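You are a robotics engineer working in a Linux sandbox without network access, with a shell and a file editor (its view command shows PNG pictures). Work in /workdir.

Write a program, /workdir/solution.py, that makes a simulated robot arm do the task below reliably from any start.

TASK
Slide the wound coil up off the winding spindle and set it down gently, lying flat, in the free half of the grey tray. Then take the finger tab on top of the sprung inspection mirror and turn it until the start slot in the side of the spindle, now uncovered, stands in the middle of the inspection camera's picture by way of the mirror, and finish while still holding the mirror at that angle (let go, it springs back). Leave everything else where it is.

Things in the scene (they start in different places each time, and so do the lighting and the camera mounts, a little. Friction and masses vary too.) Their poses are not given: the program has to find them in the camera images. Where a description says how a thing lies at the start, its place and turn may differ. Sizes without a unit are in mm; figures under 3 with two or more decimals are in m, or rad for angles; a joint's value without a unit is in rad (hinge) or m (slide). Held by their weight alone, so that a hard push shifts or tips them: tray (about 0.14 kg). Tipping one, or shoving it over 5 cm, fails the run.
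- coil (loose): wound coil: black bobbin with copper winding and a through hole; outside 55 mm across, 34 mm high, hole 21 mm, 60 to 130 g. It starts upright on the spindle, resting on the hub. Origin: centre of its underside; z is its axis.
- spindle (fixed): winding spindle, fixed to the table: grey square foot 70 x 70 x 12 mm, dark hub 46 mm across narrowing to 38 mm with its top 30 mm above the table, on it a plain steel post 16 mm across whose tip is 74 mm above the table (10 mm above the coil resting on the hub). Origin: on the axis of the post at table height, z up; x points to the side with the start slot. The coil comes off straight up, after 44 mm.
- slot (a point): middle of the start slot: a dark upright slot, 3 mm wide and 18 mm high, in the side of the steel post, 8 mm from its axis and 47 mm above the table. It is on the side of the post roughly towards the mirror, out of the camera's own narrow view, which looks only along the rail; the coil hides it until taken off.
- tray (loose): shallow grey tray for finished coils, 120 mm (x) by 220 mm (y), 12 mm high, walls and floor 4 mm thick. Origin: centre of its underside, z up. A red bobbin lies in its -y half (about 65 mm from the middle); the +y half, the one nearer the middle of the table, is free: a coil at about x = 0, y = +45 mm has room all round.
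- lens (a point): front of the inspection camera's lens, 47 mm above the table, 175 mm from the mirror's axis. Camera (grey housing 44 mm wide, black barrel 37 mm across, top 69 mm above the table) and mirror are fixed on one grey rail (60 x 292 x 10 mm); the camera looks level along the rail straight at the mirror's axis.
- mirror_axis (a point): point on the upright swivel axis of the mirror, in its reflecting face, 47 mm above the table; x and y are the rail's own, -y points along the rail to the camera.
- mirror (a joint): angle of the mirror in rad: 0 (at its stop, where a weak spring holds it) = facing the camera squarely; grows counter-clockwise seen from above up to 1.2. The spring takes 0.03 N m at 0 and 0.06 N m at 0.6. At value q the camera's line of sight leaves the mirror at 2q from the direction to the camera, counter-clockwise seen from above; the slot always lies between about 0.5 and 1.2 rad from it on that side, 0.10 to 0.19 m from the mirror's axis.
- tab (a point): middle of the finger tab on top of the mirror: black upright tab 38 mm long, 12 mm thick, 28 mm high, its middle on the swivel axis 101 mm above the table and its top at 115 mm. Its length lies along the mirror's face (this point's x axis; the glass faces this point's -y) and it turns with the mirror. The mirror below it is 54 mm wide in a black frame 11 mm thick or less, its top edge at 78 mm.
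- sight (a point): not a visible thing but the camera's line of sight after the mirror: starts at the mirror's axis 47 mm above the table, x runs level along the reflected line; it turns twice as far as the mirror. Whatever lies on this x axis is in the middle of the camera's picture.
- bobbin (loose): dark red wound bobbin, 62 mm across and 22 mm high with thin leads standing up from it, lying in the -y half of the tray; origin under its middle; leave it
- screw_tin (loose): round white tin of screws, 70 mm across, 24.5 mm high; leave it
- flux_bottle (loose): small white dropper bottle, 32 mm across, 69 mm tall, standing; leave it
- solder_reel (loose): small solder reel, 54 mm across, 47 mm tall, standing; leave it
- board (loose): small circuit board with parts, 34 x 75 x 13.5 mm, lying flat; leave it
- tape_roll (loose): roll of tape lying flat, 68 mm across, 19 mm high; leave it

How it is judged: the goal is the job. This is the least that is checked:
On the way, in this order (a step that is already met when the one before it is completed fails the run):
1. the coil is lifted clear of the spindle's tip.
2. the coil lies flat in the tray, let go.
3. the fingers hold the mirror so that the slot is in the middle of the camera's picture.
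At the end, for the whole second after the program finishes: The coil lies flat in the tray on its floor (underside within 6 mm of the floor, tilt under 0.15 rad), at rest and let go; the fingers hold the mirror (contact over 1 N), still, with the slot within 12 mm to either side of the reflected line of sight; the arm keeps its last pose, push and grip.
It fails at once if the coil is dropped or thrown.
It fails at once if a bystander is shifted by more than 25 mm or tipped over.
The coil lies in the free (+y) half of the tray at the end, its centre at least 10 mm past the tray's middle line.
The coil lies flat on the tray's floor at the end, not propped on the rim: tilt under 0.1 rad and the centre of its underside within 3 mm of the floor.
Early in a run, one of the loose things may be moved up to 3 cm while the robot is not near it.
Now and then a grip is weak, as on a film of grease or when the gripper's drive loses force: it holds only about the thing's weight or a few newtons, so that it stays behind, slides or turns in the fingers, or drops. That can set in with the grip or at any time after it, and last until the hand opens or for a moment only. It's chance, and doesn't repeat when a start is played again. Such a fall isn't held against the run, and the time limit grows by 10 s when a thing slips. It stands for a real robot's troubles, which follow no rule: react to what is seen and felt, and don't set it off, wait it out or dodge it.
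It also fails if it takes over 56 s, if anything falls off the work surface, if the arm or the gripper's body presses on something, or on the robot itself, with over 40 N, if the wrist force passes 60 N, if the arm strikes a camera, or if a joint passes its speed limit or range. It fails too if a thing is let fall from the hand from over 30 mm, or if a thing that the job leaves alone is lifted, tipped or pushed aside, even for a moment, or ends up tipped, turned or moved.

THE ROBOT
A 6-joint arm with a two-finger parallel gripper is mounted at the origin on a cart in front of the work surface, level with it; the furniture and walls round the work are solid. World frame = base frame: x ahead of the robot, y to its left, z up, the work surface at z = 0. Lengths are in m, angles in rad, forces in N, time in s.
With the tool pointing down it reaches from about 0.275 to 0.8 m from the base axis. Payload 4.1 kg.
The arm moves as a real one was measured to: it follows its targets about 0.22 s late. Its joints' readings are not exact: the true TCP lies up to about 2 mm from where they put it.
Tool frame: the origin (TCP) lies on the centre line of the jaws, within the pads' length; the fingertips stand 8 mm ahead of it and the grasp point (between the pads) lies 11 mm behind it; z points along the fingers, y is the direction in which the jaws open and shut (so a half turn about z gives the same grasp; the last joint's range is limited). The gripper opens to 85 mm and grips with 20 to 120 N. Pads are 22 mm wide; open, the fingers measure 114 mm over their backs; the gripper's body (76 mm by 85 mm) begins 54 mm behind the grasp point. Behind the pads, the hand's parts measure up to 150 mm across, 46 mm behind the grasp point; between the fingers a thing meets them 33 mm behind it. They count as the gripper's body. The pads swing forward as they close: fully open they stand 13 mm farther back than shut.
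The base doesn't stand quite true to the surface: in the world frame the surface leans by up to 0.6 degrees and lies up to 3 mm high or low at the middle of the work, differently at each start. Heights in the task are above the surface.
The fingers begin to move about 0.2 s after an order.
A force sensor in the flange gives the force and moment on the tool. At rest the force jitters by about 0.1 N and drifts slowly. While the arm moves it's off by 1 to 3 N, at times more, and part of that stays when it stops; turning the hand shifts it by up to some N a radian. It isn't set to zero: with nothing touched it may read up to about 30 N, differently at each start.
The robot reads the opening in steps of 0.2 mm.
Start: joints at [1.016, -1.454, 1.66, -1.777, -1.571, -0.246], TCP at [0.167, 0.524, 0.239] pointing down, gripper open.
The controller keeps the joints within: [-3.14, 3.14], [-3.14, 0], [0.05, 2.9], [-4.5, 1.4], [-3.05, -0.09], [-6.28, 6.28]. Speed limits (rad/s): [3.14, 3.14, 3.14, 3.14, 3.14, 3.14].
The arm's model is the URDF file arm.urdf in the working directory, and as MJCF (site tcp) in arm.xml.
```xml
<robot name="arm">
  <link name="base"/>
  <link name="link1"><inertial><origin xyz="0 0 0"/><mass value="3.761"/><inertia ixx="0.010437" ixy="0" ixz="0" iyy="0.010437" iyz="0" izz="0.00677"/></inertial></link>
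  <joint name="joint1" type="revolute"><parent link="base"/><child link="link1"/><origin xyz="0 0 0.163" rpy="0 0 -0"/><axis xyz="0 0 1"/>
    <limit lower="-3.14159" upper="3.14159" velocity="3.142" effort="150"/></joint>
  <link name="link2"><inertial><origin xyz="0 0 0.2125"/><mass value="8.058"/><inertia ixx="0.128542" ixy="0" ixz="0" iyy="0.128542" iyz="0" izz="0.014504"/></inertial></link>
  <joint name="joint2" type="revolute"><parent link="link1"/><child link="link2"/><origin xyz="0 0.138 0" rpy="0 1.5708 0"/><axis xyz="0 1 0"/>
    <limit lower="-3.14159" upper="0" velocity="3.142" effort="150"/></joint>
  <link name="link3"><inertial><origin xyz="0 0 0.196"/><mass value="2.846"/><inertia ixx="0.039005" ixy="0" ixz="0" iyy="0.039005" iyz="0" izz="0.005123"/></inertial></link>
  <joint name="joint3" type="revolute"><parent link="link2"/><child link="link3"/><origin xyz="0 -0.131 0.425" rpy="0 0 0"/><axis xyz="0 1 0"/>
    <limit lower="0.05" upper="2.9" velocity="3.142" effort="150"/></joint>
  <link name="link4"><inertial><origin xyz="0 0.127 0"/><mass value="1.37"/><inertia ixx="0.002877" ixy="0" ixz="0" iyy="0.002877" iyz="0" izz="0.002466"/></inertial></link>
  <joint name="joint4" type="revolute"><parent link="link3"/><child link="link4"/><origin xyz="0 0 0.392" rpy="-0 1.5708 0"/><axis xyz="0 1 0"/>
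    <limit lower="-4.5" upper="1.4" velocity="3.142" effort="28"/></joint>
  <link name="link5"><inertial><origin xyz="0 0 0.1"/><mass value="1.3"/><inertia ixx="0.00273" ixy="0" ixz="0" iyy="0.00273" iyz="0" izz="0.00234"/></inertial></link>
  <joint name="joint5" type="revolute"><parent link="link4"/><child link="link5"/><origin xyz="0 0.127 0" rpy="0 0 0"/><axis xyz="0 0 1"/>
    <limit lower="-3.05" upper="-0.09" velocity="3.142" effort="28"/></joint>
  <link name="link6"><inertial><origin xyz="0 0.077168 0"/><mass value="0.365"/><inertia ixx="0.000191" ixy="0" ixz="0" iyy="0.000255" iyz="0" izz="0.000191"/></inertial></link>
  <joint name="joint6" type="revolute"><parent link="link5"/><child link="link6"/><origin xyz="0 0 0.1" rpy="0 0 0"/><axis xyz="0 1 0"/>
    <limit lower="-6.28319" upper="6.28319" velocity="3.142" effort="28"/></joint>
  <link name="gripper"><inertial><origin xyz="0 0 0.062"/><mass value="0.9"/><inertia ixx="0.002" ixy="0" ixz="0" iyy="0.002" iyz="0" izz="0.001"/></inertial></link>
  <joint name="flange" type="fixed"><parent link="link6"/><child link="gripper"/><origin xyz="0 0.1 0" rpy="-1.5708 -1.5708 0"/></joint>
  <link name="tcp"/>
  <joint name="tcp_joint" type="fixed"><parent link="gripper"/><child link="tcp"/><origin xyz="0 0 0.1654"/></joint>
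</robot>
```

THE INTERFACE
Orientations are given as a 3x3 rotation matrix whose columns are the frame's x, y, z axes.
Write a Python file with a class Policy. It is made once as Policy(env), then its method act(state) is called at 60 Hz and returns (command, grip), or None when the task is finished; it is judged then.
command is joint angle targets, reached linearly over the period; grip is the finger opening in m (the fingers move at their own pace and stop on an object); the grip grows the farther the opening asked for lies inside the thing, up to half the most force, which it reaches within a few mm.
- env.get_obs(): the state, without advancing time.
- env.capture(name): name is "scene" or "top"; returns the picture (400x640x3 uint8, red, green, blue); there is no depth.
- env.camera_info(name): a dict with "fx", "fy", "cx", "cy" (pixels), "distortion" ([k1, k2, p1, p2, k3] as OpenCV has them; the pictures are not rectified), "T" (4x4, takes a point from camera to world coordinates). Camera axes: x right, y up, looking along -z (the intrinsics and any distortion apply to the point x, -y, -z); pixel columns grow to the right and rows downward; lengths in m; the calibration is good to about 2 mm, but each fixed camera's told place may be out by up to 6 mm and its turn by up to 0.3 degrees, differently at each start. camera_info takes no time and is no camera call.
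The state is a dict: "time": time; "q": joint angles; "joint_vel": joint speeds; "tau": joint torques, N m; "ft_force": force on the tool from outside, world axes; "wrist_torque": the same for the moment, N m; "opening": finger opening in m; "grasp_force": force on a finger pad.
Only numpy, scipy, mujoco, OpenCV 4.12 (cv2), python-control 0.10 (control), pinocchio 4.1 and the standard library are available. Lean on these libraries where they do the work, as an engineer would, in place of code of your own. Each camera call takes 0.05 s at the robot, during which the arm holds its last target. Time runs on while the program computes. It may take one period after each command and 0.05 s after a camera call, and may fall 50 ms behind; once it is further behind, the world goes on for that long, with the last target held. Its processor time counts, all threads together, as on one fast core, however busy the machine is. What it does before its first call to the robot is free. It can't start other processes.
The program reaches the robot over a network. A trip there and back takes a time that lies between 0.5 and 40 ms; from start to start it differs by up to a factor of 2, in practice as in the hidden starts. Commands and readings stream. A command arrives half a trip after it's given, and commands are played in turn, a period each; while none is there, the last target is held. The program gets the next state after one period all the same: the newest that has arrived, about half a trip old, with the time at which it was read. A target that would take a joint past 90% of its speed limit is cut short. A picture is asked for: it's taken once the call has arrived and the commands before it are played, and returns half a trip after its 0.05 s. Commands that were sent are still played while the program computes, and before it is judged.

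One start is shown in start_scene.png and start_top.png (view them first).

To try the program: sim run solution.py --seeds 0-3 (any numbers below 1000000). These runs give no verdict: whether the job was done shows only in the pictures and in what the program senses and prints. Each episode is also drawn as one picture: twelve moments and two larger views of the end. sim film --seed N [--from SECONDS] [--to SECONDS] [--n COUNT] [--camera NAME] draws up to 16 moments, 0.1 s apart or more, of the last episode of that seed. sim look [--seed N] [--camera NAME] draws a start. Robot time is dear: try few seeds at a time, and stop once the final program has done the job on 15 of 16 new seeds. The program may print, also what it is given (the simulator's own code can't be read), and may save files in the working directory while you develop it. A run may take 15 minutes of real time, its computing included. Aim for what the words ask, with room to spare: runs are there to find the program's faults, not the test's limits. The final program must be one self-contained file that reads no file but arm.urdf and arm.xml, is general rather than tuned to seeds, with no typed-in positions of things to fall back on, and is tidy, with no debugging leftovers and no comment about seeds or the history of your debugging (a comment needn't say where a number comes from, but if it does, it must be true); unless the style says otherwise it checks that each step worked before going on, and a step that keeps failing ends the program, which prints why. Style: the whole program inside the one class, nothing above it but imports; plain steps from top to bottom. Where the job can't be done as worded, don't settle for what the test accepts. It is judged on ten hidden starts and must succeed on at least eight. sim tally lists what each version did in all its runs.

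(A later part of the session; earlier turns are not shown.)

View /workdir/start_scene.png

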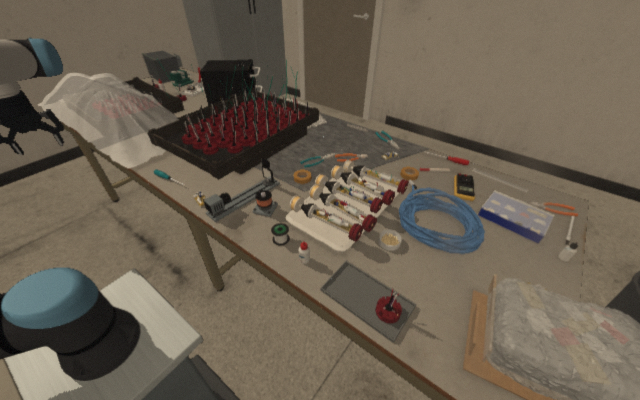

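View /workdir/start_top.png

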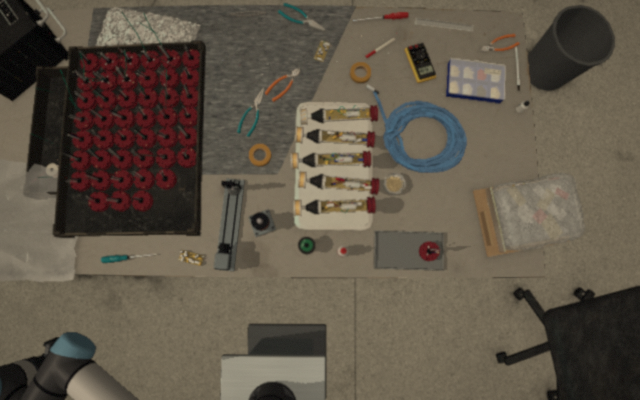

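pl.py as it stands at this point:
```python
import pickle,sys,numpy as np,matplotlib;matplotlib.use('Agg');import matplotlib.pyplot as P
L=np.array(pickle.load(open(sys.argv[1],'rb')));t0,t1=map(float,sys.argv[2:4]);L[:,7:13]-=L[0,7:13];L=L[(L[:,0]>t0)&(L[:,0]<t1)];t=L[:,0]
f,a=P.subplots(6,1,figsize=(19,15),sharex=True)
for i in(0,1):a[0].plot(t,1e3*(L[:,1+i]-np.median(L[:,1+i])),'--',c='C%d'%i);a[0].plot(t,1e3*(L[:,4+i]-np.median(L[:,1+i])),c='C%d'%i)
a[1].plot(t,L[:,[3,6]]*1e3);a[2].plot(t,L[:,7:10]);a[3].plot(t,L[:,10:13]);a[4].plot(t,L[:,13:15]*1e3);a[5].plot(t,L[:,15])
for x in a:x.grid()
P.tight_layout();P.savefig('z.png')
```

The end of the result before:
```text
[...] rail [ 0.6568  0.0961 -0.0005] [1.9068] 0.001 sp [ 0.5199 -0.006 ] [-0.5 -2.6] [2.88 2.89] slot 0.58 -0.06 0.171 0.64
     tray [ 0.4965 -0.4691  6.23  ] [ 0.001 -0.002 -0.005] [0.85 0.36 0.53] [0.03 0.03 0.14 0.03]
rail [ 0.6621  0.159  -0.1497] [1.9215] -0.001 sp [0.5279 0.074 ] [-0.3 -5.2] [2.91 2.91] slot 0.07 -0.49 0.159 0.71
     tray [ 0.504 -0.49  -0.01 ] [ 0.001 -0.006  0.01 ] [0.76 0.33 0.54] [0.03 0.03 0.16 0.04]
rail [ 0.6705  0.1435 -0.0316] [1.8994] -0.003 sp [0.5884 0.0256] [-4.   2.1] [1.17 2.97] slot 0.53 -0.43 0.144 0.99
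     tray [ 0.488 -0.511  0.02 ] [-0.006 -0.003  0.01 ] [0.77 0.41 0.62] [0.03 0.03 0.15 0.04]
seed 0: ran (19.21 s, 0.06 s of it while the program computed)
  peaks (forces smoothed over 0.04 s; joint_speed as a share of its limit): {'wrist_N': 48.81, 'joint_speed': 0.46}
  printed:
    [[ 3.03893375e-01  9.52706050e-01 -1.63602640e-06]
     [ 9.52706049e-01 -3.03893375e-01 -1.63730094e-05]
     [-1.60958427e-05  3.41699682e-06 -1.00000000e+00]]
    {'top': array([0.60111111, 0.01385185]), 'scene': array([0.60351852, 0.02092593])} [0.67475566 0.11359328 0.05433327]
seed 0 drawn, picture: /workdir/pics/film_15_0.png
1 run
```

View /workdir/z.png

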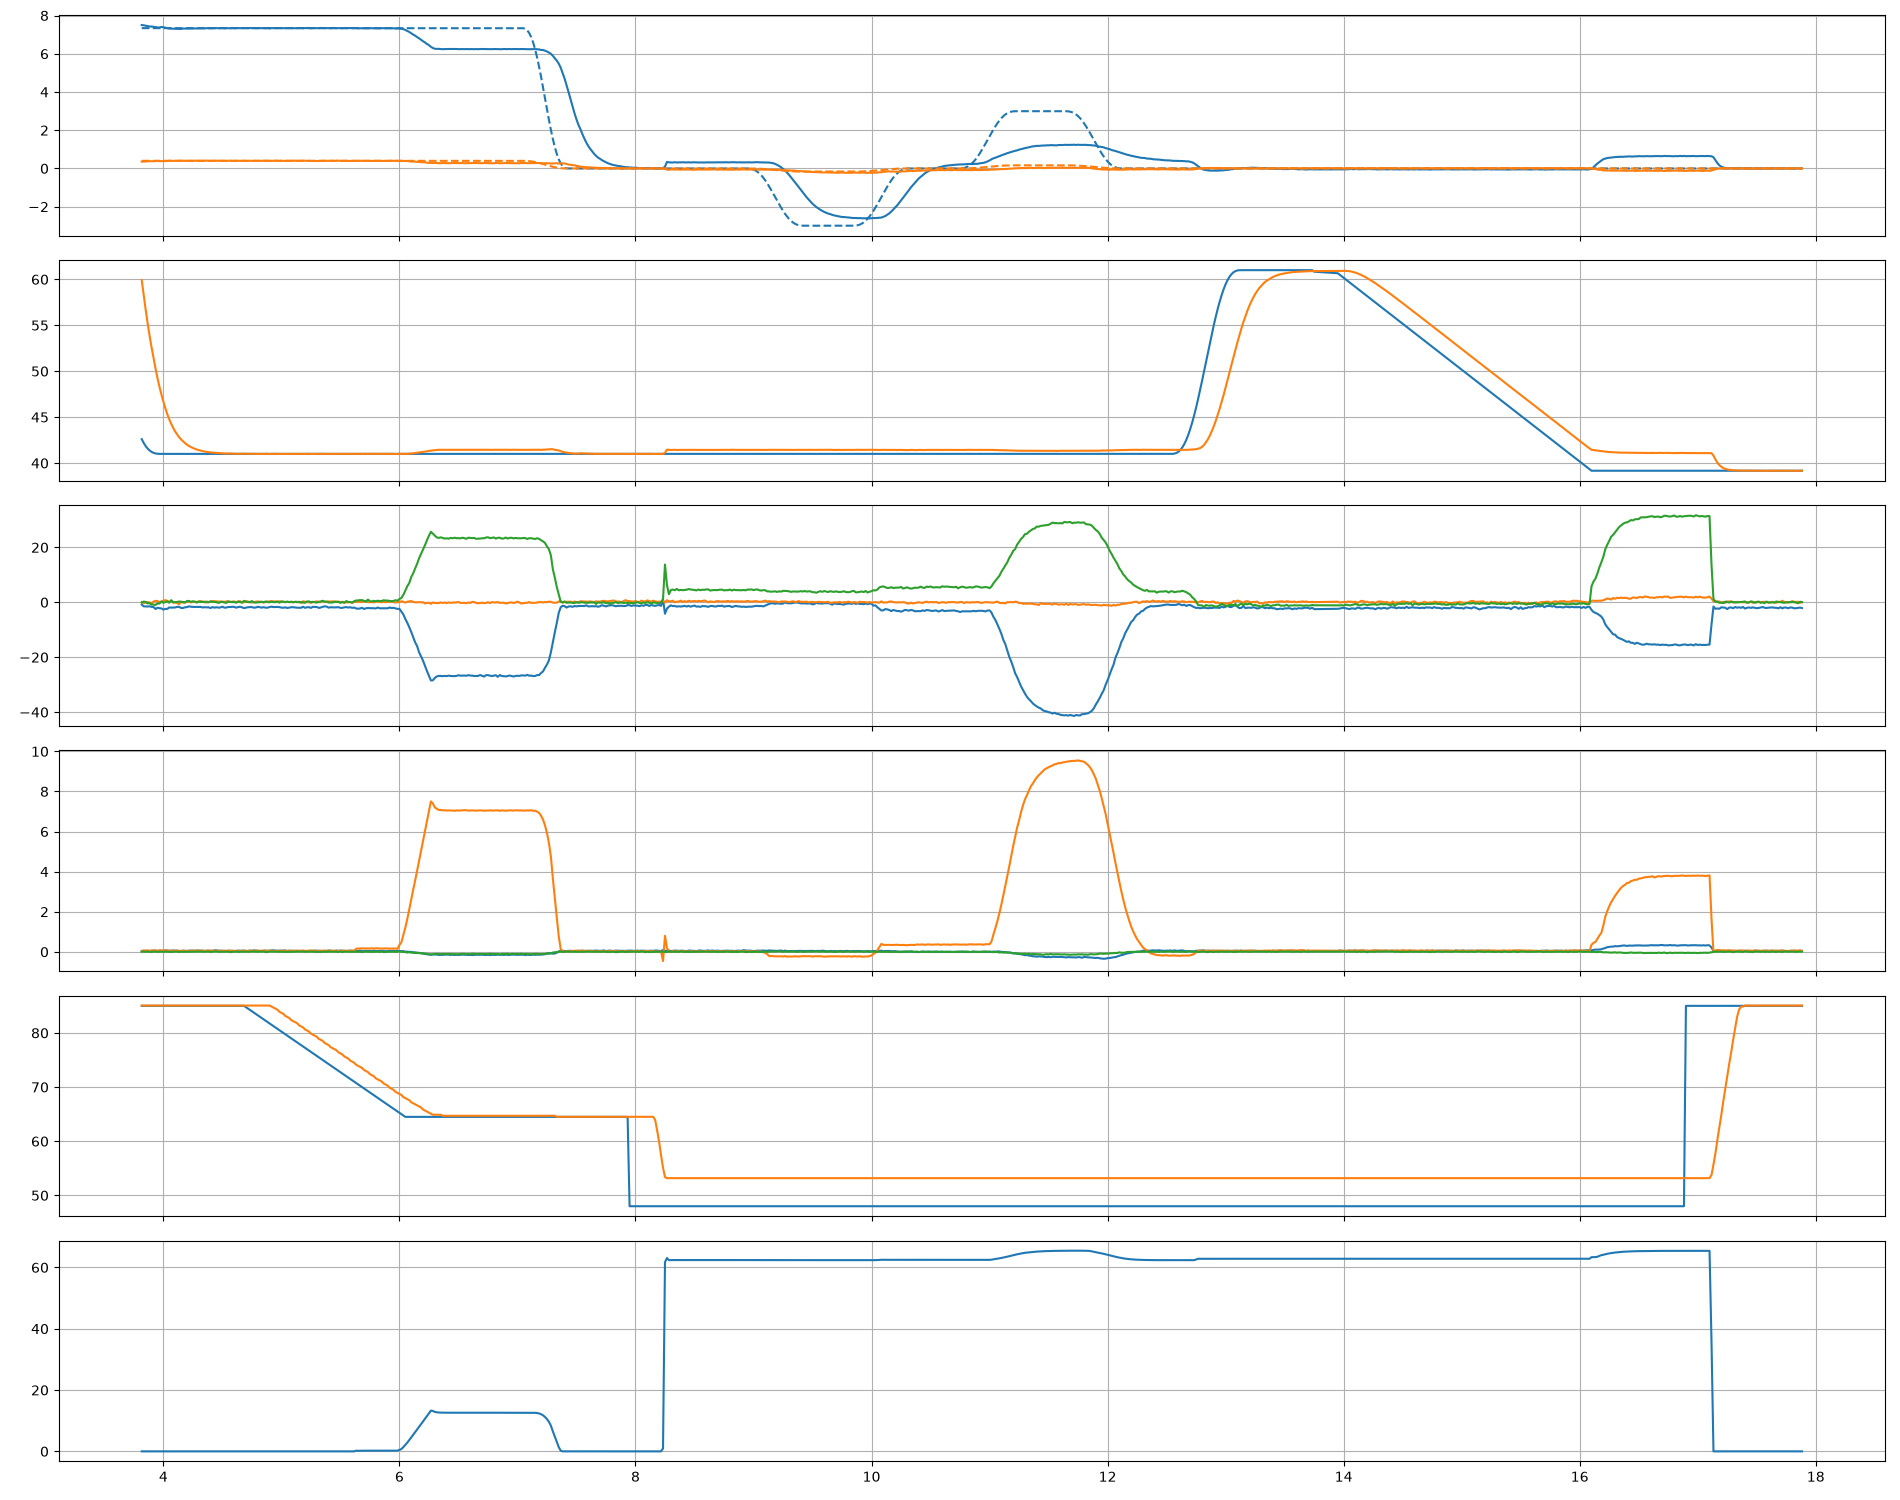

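```bash
cd /workdir; python3 - <<'E'
import pickle,numpy as np
np.set_printoptions(precision=3,suppress=True,linewidth=200)
L=np.array(pickle.load(open('log.pkl','rb')))
for a,b in((4.2,4.4),(4.4,4.7),(4.7,5.1),(5.1,5.55),(5.7,5.95),(14.3,15),(15,16),(17.4,18)):
    m=L[(L[:,0]>a)&(L[:,0]<b)];print(a,m[:,7:13].mean(0),m[:,7:13].std(0),m[:,15].mean().round(3),m[:,15].std().round(3))
E
cat > solution.py <<'E'
import cv2
import mujoco
import numpy as np
from scipy.spatial.transform import Rotation


class Policy:
    """Moves the coil from the spindle to the tray, then aims the mirror at the start slot.

    The cameras say roughly where things are and the pads' first touch says exactly. Each step is
    a generator that sets the hand's target (pos, rot, grip) and yields once per control period.
    """

    DT = 1 / 60
    TRIES = 4
    OPEN = 0.085
    COIL_WIDTH, COIL_HEIGHT, TAB_WIDTH = 0.055, 0.034, 0.012
    HUB_TOP, TRAY_FLOOR = 0.030, 0.004
    GRASP_HEIGHT = 0.011                      # TCP above the coil's underside
    CARRY_Z, TRAVEL_Z, TAB_Z = 0.12, 0.17, 0.099
    SQUEEZE = 0.007                           # asked opening inside a thing, for a full grip
    FIRM = 25.0                               # least pad force of a sound grip, N
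    SENSOR_LEVER = 0.26                       # sideways force on the pads to wrist moment, m

    class Failed(Exception):
        """A step that cannot be done."""

    def __init__(self, env):
        self.env = env
        self.model = mujoco.MjModel.from_xml_path("arm.xml")
        self.data = mujoco.MjData(self.model)
        self.cameras = {cam: dict(env.camera_info(cam)) for cam in ("top", "scene")}
        self.state = env.get_obs()
        self.q = np.array(self.state["q"])
        self.pos, self.rot = self.tcp(self.q)
        self.home = self.pos.copy()
        self.grip = self.OPEN
        self.steps = self.job()

    def act(self, state):
        self.state = state
        try:
            next(self.steps)
        except StopIteration:
            return None
        except self.Failed as reason:
            self.say(f"giving up: {reason}")
            return None
        return self.solve_joints(), self.grip

    def say(self, text):
        print(f"{self.state['time']:5.1f} s  {text}")

    # ------------------------------------------------------------------ the job

    def job(self):
        # 1. Find the spindle, the rail, the slot and the tray.
        yield from self.survey()

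        # 2. Feel where the coil really is, and correct the cameras by that.
        yield from self.feel_for_coil()

        # 3. Bring the coil to the tray; fetch it again if it slips or does not lie right.
        coil = None
        for _ in range(self.TRIES):
            held = yield from (self.pick_from_spindle() if coil is None else self.pick_loose(*coil))
            placed = held and (yield from self.place_in_tray())
            coil = yield from self.look_for_coil(placed)
            if coil is not None and self.lies_in_tray(*coil):
                break
        else:
            raise self.Failed("the coil could not be laid in the tray")
        self.say("the coil lies flat in the free half of the tray")

        # 4. Take the tab, turn the mirror to the slot and keep hold of it.
        for _ in range(self.TRIES):
            if (yield from self.grip_tab()) and (yield from self.turn_mirror()):
                self.say(f"holding the mirror at {self.mirror_angle:.3f} rad")
                return
            yield from self.let_mirror_back()
        raise self.Failed("the mirror could not be held at its angle")

    def survey(self):
        for _ in range(self.TRIES):
            self.look(shots=2)
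            self.post_seen = self.find_spindle()
            self.rail = self.post_seen and self.find_rail(self.post_seen["top"])
            self.tray = self.find_tray()
            if self.rail is not None and self.tray is not None:
                break
            yield from self.wait(0.3)
        else:
            missing = "spindle" if self.post_seen is None else "rail" if self.rail is None else "tray"
            raise self.Failed(f"the {missing} is not to be seen")
        slot = self.find_slot(self.post_seen["top"], self.rail)
        self.mirror_angle = self.wrap(self.bearing(self.rail, slot) - self.rail[2] - np.pi) / 2
        if not 0.15 < self.mirror_angle < 0.7:
            raise self.Failed("the slot does not lie where the mirror can show it")

    def feel_for_coil(self):
        """Touch the coil from two directions. Ends with the open fingers centred round it."""
        guess = (self.post_seen["top"] + self.post_seen["scene"]) / 2
        angles = self.rail[2] + np.array([0.55, -0.55])
        z = self.HUB_TOP + self.GRASP_HEIGHT
        for shift in (0, 0.008, -0.008):
            start = guess + shift * self.heading(angles[0])
            yield from self.move([*start, self.TRAVEL_Z], self.down(angles[0]))
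            if (yield from self.descend([*start, z])):
                break
        else:
            raise self.Failed("the fingers do not pass down beside the coil")
        along = []
        for angle in angles:
            self.grip = self.OPEN
            yield from self.move(self.pos, self.down(angle))
            if not (yield from self.centre_on(self.COIL_WIDTH)):
                raise self.Failed("no coil is felt on the spindle")
            along.append(self.pos[:2] @ self.heading(angle))
        self.post = np.linalg.solve([self.heading(angle) for angle in angles], along)
        for cam, seen in self.post_seen.items():
            self.cameras[cam]["T"] = np.array(self.cameras[cam]["T"])
            self.cameras[cam]["T"][:2, 3] += self.post - seen
        self.rail[:2] += self.post - self.post_seen["top"]
        self.tray[:2] += self.post - guess
        self.spindle_grasp = np.array([*self.post, z]), self.rot

    def pick_from_spindle(self):
        """Grip the coil and slide it up off the post. True if it came along."""
        pos, rot = self.spindle_grasp
        if np.linalg.norm(self.pos - pos) > 0.02:
            self.grip = self.OPEN
            yield from self.move([*pos[:2], max(self.pos[2], self.CARRY_Z)], rot)
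            if not (yield from self.descend(pos)):
                return False
        yield from self.move(pos, rot, settle=0.2)
        if not (yield from self.squeeze(self.COIL_WIDTH)):
            return False
        yield from self.move([*pos[:2], self.CARRY_Z], rot, speed=0.06, give=True, settle=0.2)
        return self.holds(self.COIL_WIDTH, firmly=False)

    def pick_loose(self, centre, axis):
        raise self.Failed(f"loose coil {centre} {axis}")

    def place_in_tray(self):
        """Carry the coil over, lower it until the floor is felt and let go. False if it is lost."""
        def lost():
            return not self.holds(self.COIL_WIDTH, firmly=False)

        rot = min((self.down(self.tray[2] + side * np.pi / 4) for side in (1, -1)), key=self.turn_to)
        if not (yield from self.move([*self.tray_spot(), self.CARRY_Z], rot, until=lost, settle=0.1)):
            return False
        self.look()
        self.tray = self.follow_tray()
        floor = self.TRAY_FLOOR + self.GRASP_HEIGHT
        if not (yield from self.move([*self.tray_spot(), floor + 0.035], rot, speed=0.08, until=lost, settle=0.3)):
            return False
        if not (yield from self.touch_down(floor - 0.015)):
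            raise self.Failed("the tray's floor is not felt under the coil")
        yield from self.fingers_to(self.COIL_WIDTH + 0.012)
        return True

    def look_for_coil(self, placed):
        """Get the hand out of the way. Returns the coil's (centre, axis), or None if it is on the spindle."""
        if not placed:
            self.say("the coil is not in the hand")
            yield from self.fingers_to(self.COIL_WIDTH + 0.015)
        yield from self.move([*self.pos[:2], self.TRAVEL_Z], self.rot)
        if placed:
            yield from self.move([*self.rail[:2], self.TRAVEL_Z], self.down(self.rail[2]))
        else:
            self.look()
            if self.score(self.spindle_template("scene", self.post), [*self.post, 0])[0] > 1.3:
                return None
            yield from self.move([*(self.rail[:2] + self.home[:2]) / 2, self.home[2]], self.down(self.rail[2]), settle=0.2)
        for _ in range(self.TRIES):
            self.look()
            coil = self.find_coil()
            if coil is not None:
                tray = self.find_tray()
                self.tray = self.tray if tray is None else tray
                return coil
            yield from self.wait(0.3)
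        raise self.Failed("the coil is not to be seen")

    def tray_spot(self):
        return self.tray[:2] + 0.048 * self.heading(self.tray[2] + np.pi / 2)

    def lies_in_tray(self, centre, axis):
        offset = centre[:2] - self.tray[:2]
        x, y = offset @ self.heading(self.tray[2]), offset @ self.heading(self.tray[2] + np.pi / 2)
        self.say(f"coil seen at ({x * 1000:.0f}, {y * 1000:.0f}) mm in the tray's frame")
        return axis[2] > 0.9 and abs(x) < 0.025 and 0.018 < y < 0.075

    def grip_tab(self):
        self.grip = self.TAB_WIDTH + 0.03
        rot = self.down(self.rail[2])
        yield from self.move([*self.rail[:2], self.pos[2]], rot)
        if not (yield from self.descend([*self.rail[:2], self.TAB_Z])):
            return False
        yield from self.fingers_to(self.TAB_WIDTH + 0.016)
        return (yield from self.centre_on(self.TAB_WIDTH)) and (yield from self.squeeze(self.TAB_WIDTH))

    def turn_mirror(self):
        """Turn with the tab's pivot leading the hand. True if the tab still lies flat between the pads."""
        opening = self.state["opening"]
        yield from self.move(self.pos, self.down(self.rail[2] + self.mirror_angle), spin=0.25, give=True, settle=1.0)
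        jaws = self.tcp(self.state["q"])[1][:, 1]
        error = self.wrap(np.arctan2(jaws[1], jaws[0]) - self.rail[2] - self.mirror_angle, np.pi)
        return self.holds(self.TAB_WIDTH) and abs(self.state["opening"] - opening) < 0.0005 and abs(error) < 0.01

    def let_mirror_back(self):
        self.say("the tab is not held soundly; taking it again")
        yield from self.move(self.pos, self.down(self.rail[2]), spin=0.5, give=True, settle=0.2)
        yield from self.fingers_to(self.TAB_WIDTH + 0.03)

    # ------------------------------------------------------------------ touch

    def holds(self, width, firmly=True):
        between = abs(self.state["opening"] - width) < 0.0045
        return between and (not firmly or self.state["grasp_force"] > self.FIRM)

    def average(self, reading, periods=8):
        samples = []
        for _ in range(periods):
            samples.append(reading())
            yield
        return np.mean(samples, axis=0)

    def side_force(self):
        """Level force on the pads, from the wrist moment, which is quieter than the force reading."""
        moment = self.state["wrist_torque"]
        return np.array([-moment[1], moment[0]]) / self.SENSOR_LEVER

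    def centre_on(self, width):
        """Close slowly until one pad touches, then step sideways by the gap left at the other."""
        jaws = self.rot[:2, 1]
        yield from self.wait(0.3)
        rest = yield from self.average(self.side_force)
        while self.state["opening"] > width - 0.004:
            push = (self.side_force() - rest) @ jaws
            if abs(push) > 0.2 or self.state["grasp_force"] > 1:
                gap = max(self.state["opening"] - width, 0)
                self.pos = self.pos + np.sign(push) * gap / 2 * np.array([*jaws, 0])
                self.grip = width + max(gap, 0.006)
                yield from self.wait(0.3)
                return True
            rest += 0.03 * (self.side_force() - rest)
            self.grip = max(self.grip - 0.012 * self.DT, 0)
            yield
        return False

    def squeeze(self, width):
        """Close on a thing; open and close again if the grip is weak. True once it is firm."""
        for _ in range(self.TRIES):
            yield from self.fingers_to(width - self.SQUEEZE, speed=0.03)
            if self.holds(width):
                return True
            self.say("the grip is not firm")
            yield from self.fingers_to(width + 0.015)
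        return False

    def descend(self, pos):
        """Move the empty hand in. If it bumps into something it backs out and returns False."""
        start, rest = self.pos, np.array(self.state["ft_force"])
        if (yield from self.move(pos, self.rot, speed=0.08, settle=0.1,
                                 until=lambda: np.linalg.norm(self.state["ft_force"] - rest) > 10)):
            return True
        self.say("the hand met something on its way down")
        self.pos = self.tcp(self.state["q"])[0] - 0.01 * self.rot[:, 2]
        yield from self.move(start, self.rot)
        return False

    def touch_down(self, lowest):
        """Lower the hand slowly until a push from below is felt, and stays when the arm stands."""
        def lift():
            return self.state["ft_force"][2]

        rest = yield from self.average(lift)
        while self.pos[2] > lowest:
            self.pos = self.pos - [0, 0, 0.012 * self.DT]
            yield
            if lift() - rest > 3:
                self.pos[2] = self.tcp(self.state["q"])[0][2] - 0.0003
                yield from self.wait(0.3)
                standing = yield from self.average(lift)
                if standing - rest > 2:
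                    return True
            else:
                rest += 0.02 * (lift() - rest)
        return False

    # ------------------------------------------------------------------ motion

    def tcp(self, q):
        self.data.qpos[:] = q
        mujoco.mj_kinematics(self.model, self.data)
        site = self.data.site("tcp")
        return site.xpos.copy(), site.xmat.reshape(3, 3).copy()

    def solve_joints(self):
        """Newton steps from the last joint target to the hand's target."""
        jacobian = np.zeros((6, 6))
        for _ in range(2):
            pos, rot = self.tcp(self.q)
            mujoco.mj_comPos(self.model, self.data)
            mujoco.mj_jacSite(self.model, self.data, jacobian[:3], jacobian[3:], self.model.site("tcp").id)
            error = np.concatenate([self.pos - pos, Rotation.from_matrix(self.rot @ rot.T).as_rotvec()])
            self.q = self.q + np.clip(np.linalg.solve(jacobian, error), -0.04, 0.04)
        return self.q

    def turn_to(self, rot):
        return Rotation.from_matrix(rot @ self.rot.T).magnitude()

    def down(self, angle):
        """The hand pointing down with its jaws along an angle, whichever way round is nearer."""
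        c, s = self.heading(angle)
        rot = np.array([[-s, c, 0], [c, s, 0], [0, 0, -1]])
        return min(rot, rot * [-1, -1, 1], key=self.turn_to)

    def move(self, pos, rot, speed=0.27, spin=1.1, settle=0.0, give=False, until=None):
        """A smooth straight move at these mean speeds. With give, the hand yields to sideways force.
        Stops early, and returns False, once until() holds."""
        start, start_rot = self.pos, self.rot
        way, turn = np.array(pos) - start, Rotation.from_matrix(rot @ start_rot.T).as_rotvec()
        length = np.linalg.norm(way)
        duration = max(length / speed, np.linalg.norm(turn) / spin, 2.4 * np.sqrt(length), self.DT)
        rest, drift = self.side_force(), np.zeros(3)
        for time in np.arange(self.DT, duration + settle + self.DT, self.DT):
            if until is not None and until():
                return False
            if give:
                push = self.side_force() - rest
                drift[:2] += 0.00015 * self.DT * (push - np.clip(push, -1, 1))
            t = min(time / duration, 1)
            share = t ** 3 * (10 - 15 * t + 6 * t * t)
            self.pos = start + share * way + drift
            self.rot = Rotation.from_rotvec(share * turn).as_matrix() @ start_rot
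            yield
        return True

    def fingers_to(self, opening, speed=0.08):
        for self.grip in np.linspace(self.grip, opening, 2 + int(abs(opening - self.grip) / speed / self.DT)):
            yield
        yield from self.wait(0.35)

    def wait(self, seconds):
        for _ in range(round(seconds / self.DT)):
            yield

    # ------------------------------------------------------------------ finding things

    def spindle_template(self, cam, place):
        """The coil on the post: black flange, bright tip and, from the side, the copper winding."""
        ring = self.ring
        if cam == "top":
            return [(cam, "dark", ring(0.019, 0.064), 1), (cam, "dark", ring(0.003, 0.072, 4), -1),
                    (cam, "dark", ring(0.038, 0.064), -0.5)]
        facing = self.bearing(place, self.cameras[cam]["T"][:2, 3])
        winding = np.vstack([ring(0.026, z, 7, facing, 1.1) for z in (0.039, 0.052)])
        return [(cam, "dark", ring(0.02, 0.064), 1), (cam, "dark", ring(0.003, 0.069, 4), -0.5), (cam, "copper", winding, 1)]

    def find_spindle(self):
        """The post's place as each camera has it, or None."""
        ring = self.ring
        blob = [("scene", "copper", self.grid([-0.01, 0.01], [-0.01, 0.01], [0.03]), 1),
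                ("top", "dark", ring(0.016, 0.064, 4), 1), ("top", "dark", ring(0.05, 0.064, 6), -1)]
        fits = [{cam: self.fit(self.spindle_template(cam, guess), guess, (0.036, 0.036, 0), (0.003, 0.003, 1), 1)
                 for cam in self.cameras} for guess in self.peaks(blob, 5)]
        best = max(fits, key=lambda pair: pair["top"][1] + pair["scene"][1])
        if best["top"][1] + best["scene"][1] < 2:
            return None
        found = {}
        for cam, z in (("top", 0.072), ("scene", 0.069)):
            tip = [(cam, "grey", np.vstack([ring(0.002, z, 4), ring(0.005, z)]), 1), (cam, "grey", ring(0.014, z), -1)]
            found[cam] = self.fit(tip, best[cam][0], (0.004, 0.004, 0), (0.001, 0.001, 1))[0][:2]
        return found

    def find_rail(self, post):
        """The mirror's axis and the direction from the lens to it, from the rail's two grooves,
        the lens barrel and the tab in the top camera; or None."""
        grid = self.grid
        along, across = np.linspace(-0.165, -0.03, 40), np.linspace(-0.008, 0.008, 5)
        rough = [("top", "lines", grid(along[::5], [-0.014, 0.014], [0.01]), 1),
                 ("top", "lines", grid(along[::5], [0], [0.01]), -1),
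                 ("top", "dark", grid([-0.196, -0.182, 0], [-0.008, 0.008], [0.07]), 1),
                 ("top", "dark", grid([-0.225, -0.16, -0.07], [0], [0.05]), -1)]
        fine = [("top", "grey", grid(along, [-0.014, 0.014], [0.01]), -3),
                ("top", "grey", grid(along, [-0.02, -0.008, 0.008, 0.02], [0.01]), 3),
                ("top", "grey", grid([-0.172, -0.206], across, [0.066]), 1),
                ("top", "grey", grid([-0.178, -0.2], across, [0.066]), -1)]
        guess = self.best_round(rough, post, np.arange(0.02, 0.2, 0.008), np.arange(0.035, 0.2, 0.004), 0.04)
        pose, quality = self.fit(rough, guess, (0.008, 0.008, 0.04), (0.002, 0.002, 0.02), 0)
        return self.fit(fine, pose, (0.008, 0.008, 0.04), (0.002, 0.002, 0.01))[0] if quality > 1.3 else None

    def find_slot(self, post, mirror):
        """No camera sees the slot, but it lies square to the spindle's foot, on the side towards
        the mirror. If two sides could be meant, the point midway between them is taken."""
        screws = self.ring(0.037, 0.012, 4)
        foot = [("top", "lines", screws, 1), ("top", "grey", screws, -1), ("top", "grey", self.ring(0.042, 0.012, 4), -1)]
        towards = self.bearing(post, mirror)
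        yaw = self.fit(foot, (*post, towards), (0, 0, np.pi / 4), (1, 1, 0.03), 1)[0][2]
        sides = [side for side in yaw + np.array([-1, 0, 1]) * np.pi / 2 if abs(side - towards) < 0.95]
        return post + 0.008 * np.mean([self.heading(side) for side in sides], axis=0)

    def tray_template(self, cam):
        """The tray's walls show as dark lines round a plain floor."""
        grid = self.grid
        walls = np.vstack([grid([-0.058, 0.058], np.linspace(-0.1, 0.1, 16), [0.007]),
                           grid(np.linspace(-0.05, 0.05, 8), [-0.108, 0.108], [0.007])])
        return [(cam, "lines", walls, 1), (cam, "lines", grid([-0.04, 0, 0.04], [-0.01, 0.04, 0.09], [0.004]), -0.5)]

    def find_tray(self):
        """The tray's pose, searched for round the red bobbin in it; or None."""
        bobbin = [("top", "red", self.ring(0.02, 0.026, 6), 1), ("top", "red", self.ring(0.045, 0.02, 6), -1),
                  ("top", "dark", self.ring(0.06, 0.01, 6), -1)]
        template = self.tray_template("scene")
        guesses = [self.best_round(template, place, np.arange(-0.036, 0.037, 0.006), np.arange(0.035, 0.09, 0.006), 0.06)
                   for place in self.peaks(bobbin, 2, 0.008)]
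        scene, quality = max((self.fit(template, guess, (0.009, 0.009, 0.06), (0.003, 0.003, 0.03), 1) for guess in guesses),
                             key=lambda fit: fit[1])
        if quality < 0.5:
            return None
        top, _ = self.fit(self.tray_template("top"), scene, (0.018, 0.018, 0.03), (0.003, 0.003, 0.015), 1)
        return (scene + top) / 2

    def follow_tray(self):
        """The tray's pose now, from the scene camera, which sees under the hand."""
        pose, quality = self.fit(self.tray_template("scene"), self.tray, (0.044, 0.044, 0.3), (0.004, 0.004, 0.04), 1)
        if quality < 0.4:
            raise self.Failed("the tray is no longer to be seen")
        moved = np.linalg.norm(pose[:2] - self.tray[:2]) > 0.01
        return pose if moved else (pose + self.tray) / 2

    def coil_template(self, centre, axis):
        """The coil's surface points, each weighted by how much of it the cameras see."""
        around = self.ring(1, 0, 24)
        side = np.vstack([around * 0.0265 + [0, 0, z] for z in np.linspace(-0.012, 0.012, 5)])
        face = np.vstack([self.ring(radius, 0, count) for radius, count in ((0.0135, 14), (0.019, 19), (0.0245, 25))])
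        parts = [("winding", side, np.tile(around, (5, 1)))]
        parts += [("flange", face + [0, 0, end * self.COIL_HEIGHT / 2], np.tile([0, 0, end], (len(face), 1))) for end in (1, -1)]
        turn = Rotation.align_vectors([axis], [[0, 0, 1]])[0]
        template = []
        for cam, info in self.cameras.items():
            sight = info["T"][:3, 3] - centre
            for feature, points, normals in parts:
                facing = turn.apply(normals) @ sight / np.linalg.norm(sight)
                seen = facing > 0.05
                if seen.any():
                    template.append((cam, feature, turn.apply(points[seen]) + [0, 0, centre[2]], facing[seen] * seen.sum() / 50))
        return template

    def find_coil(self):
        """The (centre, axis) of the coil, lying flat or on its side; or None."""
        blob = [("scene", "copper", self.grid([-0.01, 0.01], [-0.01, 0.01], [0.015]), 1),
                ("top", "new", self.ring(0.016, 0.03, 6), 1)]
        lies = [(self.COIL_HEIGHT / 2, np.array([0, 0, 1]))]
        lies += [(self.COIL_WIDTH / 2, np.array([*self.heading(yaw), 0])) for yaw in np.arange(0, np.pi, np.pi / 12)]
        fits = []
        for guess in self.peaks(blob, 2):
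            for z, axis in lies:
                template = self.coil_template(np.array([*guess[:2], z + 0.002]), axis)
                pose, quality = self.fit(template, guess, (0.036, 0.036, 0), (0.006, 0.006, 1), 2)
                fits.append((quality, np.array([*pose[:2], z + 0.002]), axis))
        quality, centre, axis = max(fits, key=lambda fit: fit[0])
        self.dbg = [round(f[0], 2) for f in fits]
        return (centre, axis) if quality > 0.3 else None

    # ------------------------------------------------------------------ template matching
    # A pose is (x, y, yaw). A template is a list of (camera, feature, points, weight); its score at
    # a pose is the sum, over that list, of the weighted feature's mean where the points are seen.

    def look(self, shots=1):
        """Take pictures and turn them into feature maps that hardly depend on the lighting."""
        before, self.view = getattr(self, "view", {}), {}
        for cam in self.cameras:
            rgb = np.mean([self.env.capture(cam) for _ in range(shots)], axis=0, dtype=np.float32)
            rgb *= 128 / np.median(rgb[::4, ::4], axis=(0, 1))
            r, g, b = cv2.split(rgb)
            grey = (r + g + b) / 384
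            first = before[cam]["first"] if before else grey
            warmth, hue = (r - b) / (r + 10), (g - b) / np.maximum(r - b, 1)
            copper = np.clip((warmth - 0.15) / 0.15, 0, 1) * np.clip(2 - abs(hue - 0.28) / 0.12, 0, 1)
            dark = np.clip((0.8 - grey) / 0.25, 0, 1)
            lines = cv2.morphologyEx(grey, cv2.MORPH_BLACKHAT, np.ones((5, 5), np.uint8))
            self.view[cam] = {
                "grey": grey, "first": first, "dark": dark, "copper": copper,
                "new": np.clip((abs(grey - first) - 0.1) / 0.2, 0, 1),
                "lines": cv2.GaussianBlur(np.minimum(lines / 0.2, 1), (0, 0), 0.7),
                "red": np.clip((warmth - 0.2) / 0.2, 0, 1) * (hue < 0.15),
                "winding": copper - 0.5,
                "flange": dark * np.clip((0.3 - warmth) / 0.15, 0, 1) - 0.5,
            }

    def project(self, cam, x, y, z):
        info = self.cameras[cam]
        T = np.asarray(info["T"], np.float32)
        x, y, z = x - T[0, 3], y - T[1, 3], z - T[2, 3]
        right, up, back = (T[0, i] * x + T[1, i] * y + T[2, i] * z for i in range(3))
        u, v = -right / back, up / back
        fx, fy, cx, cy = (float(info[key]) for key in ("fx", "fy", "cx", "cy"))
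        k1, k2, _, _, k3 = map(float, info["distortion"])
        r2 = np.minimum(u * u + v * v, 2)
        scale = 1 + r2 * (k1 + r2 * (k2 + r2 * k3))
        return fx * u * scale + cx, fy * v * scale + cy

    def score(self, template, poses):
        poses = np.atleast_2d(poses).astype(np.float32)
        if len(poses) > 2000:
            return np.concatenate([self.score(template, poses[i:i + 2000]) for i in range(0, len(poses), 2000)])
        x, y, c, s = poses[:, :1], poses[:, 1:2], np.cos(poses[:, 2:]), np.sin(poses[:, 2:])
        total = 0
        for cam, feature, points, weight in template:
            px, py, pz = np.asarray(points, np.float32).T
            u, v = self.project(cam, x + c * px - s * py, y + s * px + c * py, pz)
            total = total + (weight * cv2.remap(self.view[cam][feature], u, v, cv2.INTER_LINEAR)).mean(axis=1)
        return total

    def fit(self, template, guess, span, step, rounds=3):
        """Grid search round a guess, then ever finer grids round the best pose. Returns (pose, score)."""
        pose, span, step = np.array(guess, float), np.array(span, float), np.array(step, float)
        for _ in range(rounds + 1):
            poses = pose + self.grid(*[np.arange(-n, n + 1) * d for n, d in zip(np.round(span / step), step)])
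            scores = self.score(template, poses)
            pose = poses[scores.argmax()]
            span, step = step * (span > 0), step / 3
        return pose, float(scores.max())

    def best_round(self, template, place, xs, ys, yaw_step):
        """The best pose, of any yaw, whose origin lies at these offsets, in its own axes, from a place."""
        x, y, yaw = self.grid(xs, ys, np.arange(-np.pi, np.pi, yaw_step)).T
        c, s = self.heading(yaw)
        poses = np.column_stack([place[0] + c * x - s * y, place[1] + s * x + c * y, yaw])
        return poses[self.score(template, poses).argmax()]

    def peaks(self, template, count, step=0.005):
        """The best few places within the arm's reach for a template that has no yaw."""
        poses = self.grid(np.arange(0, 0.8, step), np.arange(-0.8, 0.8, step), [0])
        reach = np.hypot(poses[:, 0], poses[:, 1])
        poses = poses[(reach > 0.275) & (reach < 0.8)]
        scores, found = self.score(template, poses), []
        for _ in range(count):
            found.append(poses[scores.argmax()])
            scores[np.hypot(*(poses - found[-1])[:, :2].T) < 0.03] = -np.inf
        return found

    # ------------------------------------------------------------------ geometry

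    @staticmethod
    def grid(*axes):
        return np.stack(np.meshgrid(*axes, indexing="ij"), axis=-1).reshape(-1, len(axes))

    @staticmethod
    def ring(radius, z, count=12, middle=0.0, half=np.pi):
        angles = middle + half * (2 * (np.arange(count) + 0.5) / count - 1)
        return np.column_stack([radius * np.cos(angles), radius * np.sin(angles), np.full(count, z)])

    @staticmethod
    def heading(angle):
        return np.array([np.cos(angle), np.sin(angle)])

    @staticmethod
    def bearing(start, end):
        return float(np.arctan2(end[1] - start[1], end[0] - start[0]))

    @staticmethod
    def wrap(angle, period=2 * np.pi):
        return (angle + period / 2) % period - period / 2
E
cat > tail.txt <<'E'


Base = Policy
class Policy(Base):
    def __init__(s, env):
        import time
        s.log=[]; s.shots=[]; s.tag=str(int(time.time()*1000)%10**8)
        outer=s
        class Env:
            def get_obs(_): return env.get_obs()
            def camera_info(_,n): return env.camera_info(n)
            def capture(_,n):
                im=env.capture(n); outer.shots.append((outer.state['time'],n,im,np.array(outer.cameras[n]['T']))); return im
        super().__init__(Env())
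    def find_coil(s):
        r=super().find_coil(); print('coil',r,getattr(s,'dbg',None)); return r
    def follow_tray(s):
        r=super().follow_tray(); print('tray',s.tray.round(3),r.round(3)); return r
    def act(s,st):
        import pickle
        r=super().act(st)
        s.log.append(np.r_[st['time'],s.pos,s.tcp(st['q'])[0],st['ft_force'],st['wrist_torque'],s.grip,st['opening'],st['grasp_force']])
        if r is None or (len(s.log)%120==0):
            pickle.dump(s.log,open('data/log_%s.pkl'%s.tag,'wb'))
        if r is None:
            s.look(2)
            pickle.dump(dict(shots=s.shots,cams=s.cameras,**{k:getattr(s,k,None) for k in('rail','post','tray','mirror_angle','pos','post_seen')}),open('data/run_%s.pkl'%s.tag,'wb'))
            print(s.tag,'post err',{k:((v-s.post)*1e3).round(1) for k,v in s.post_seen.items()},'tab',((s.pos[:2]-s.rail[:2])*1e3).round(1),st['opening'],round(st['grasp_force'],1))
        return r
E
cat solution.py tail.txt > dev.py; sim run dev.py --seeds 0; python3 pl.py $(ls -t data/log_* | head -1) 0 99
```

View /workdir/z.png

```text
4.2 [  3.16    9.479 -15.4     0.292  -0.242  -0.093] [0.108 0.132 0.164 0.007 0.007 0.004] 0.0 0.0
4.4 [  3.063   9.55  -15.507   0.288  -0.245  -0.098] [0.143 0.165 0.18  0.01  0.007 0.008] 0.0 0.0
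4.7 [  3.054   9.5   -15.466   0.291  -0.244  -0.095] [0.123 0.132 0.14  0.01  0.007 0.009] 0.0 0.0
5.1 [  3.044   9.471 -15.493   0.284  -0.243  -0.096] [0.158 0.167 0.18  0.009 0.009 0.008] 0.0 0.0
5.7 [  2.756   9.476 -15.071   0.276  -0.128  -0.099] [0.095 0.134 0.186 0.007 0.006 0.008] 0.219 0.001
14.3 [  2.869   9.3   -16.259   0.285  -0.238  -0.095] [0.162 0.197 0.201 0.009 0.008 0.008] 62.831 0.001
15 [  3.019   9.361 -16.105   0.284  -0.239  -0.096] [0.305 0.287 0.159 0.008 0.009 0.009] 62.832 0.0
17.4 [  2.887   9.386 -15.576   0.282  -0.239  -0.095] [0.123 0.171 0.175 0.007 0.009 0.008] 0.0 0.0
seed 0: stopped at 27.77 s: the force at the wrist passed 60 N (27.77 s, 0.16 s of it while the program computed)
  peaks (forces smoothed over 0.04 s; joint_speed as a share of its limit): {'wrist_N': 60.14, 'joint_speed': 0.58}
  printed:
    tray [ 0.503 -0.48   0.093] [ 0.501 -0.482  0.093]
    coil (array([ 0.49366667, -0.437     ,  0.019     ]), array([0, 0, 1])) [0.87, -0.37, -0.35, -0.33, -0.38, -0.44, -0.46, -0.46, -0.47, -0.48, -0.5, -0.47, -0.42, -0.64, -0.56, -0.56, -0.51, -0.51, -0.53, -0.58, -0.66, -0.65, -0.69, -0.74, -0.68, -0.63]
     24.3 s  coil seen at (-5, 44) mm in the tray's frame
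     24.3 s  the coil lies flat in the free half of the tray
seed 0 drawn, picture: /workdir/pics/film_16_0.png
1 run
```

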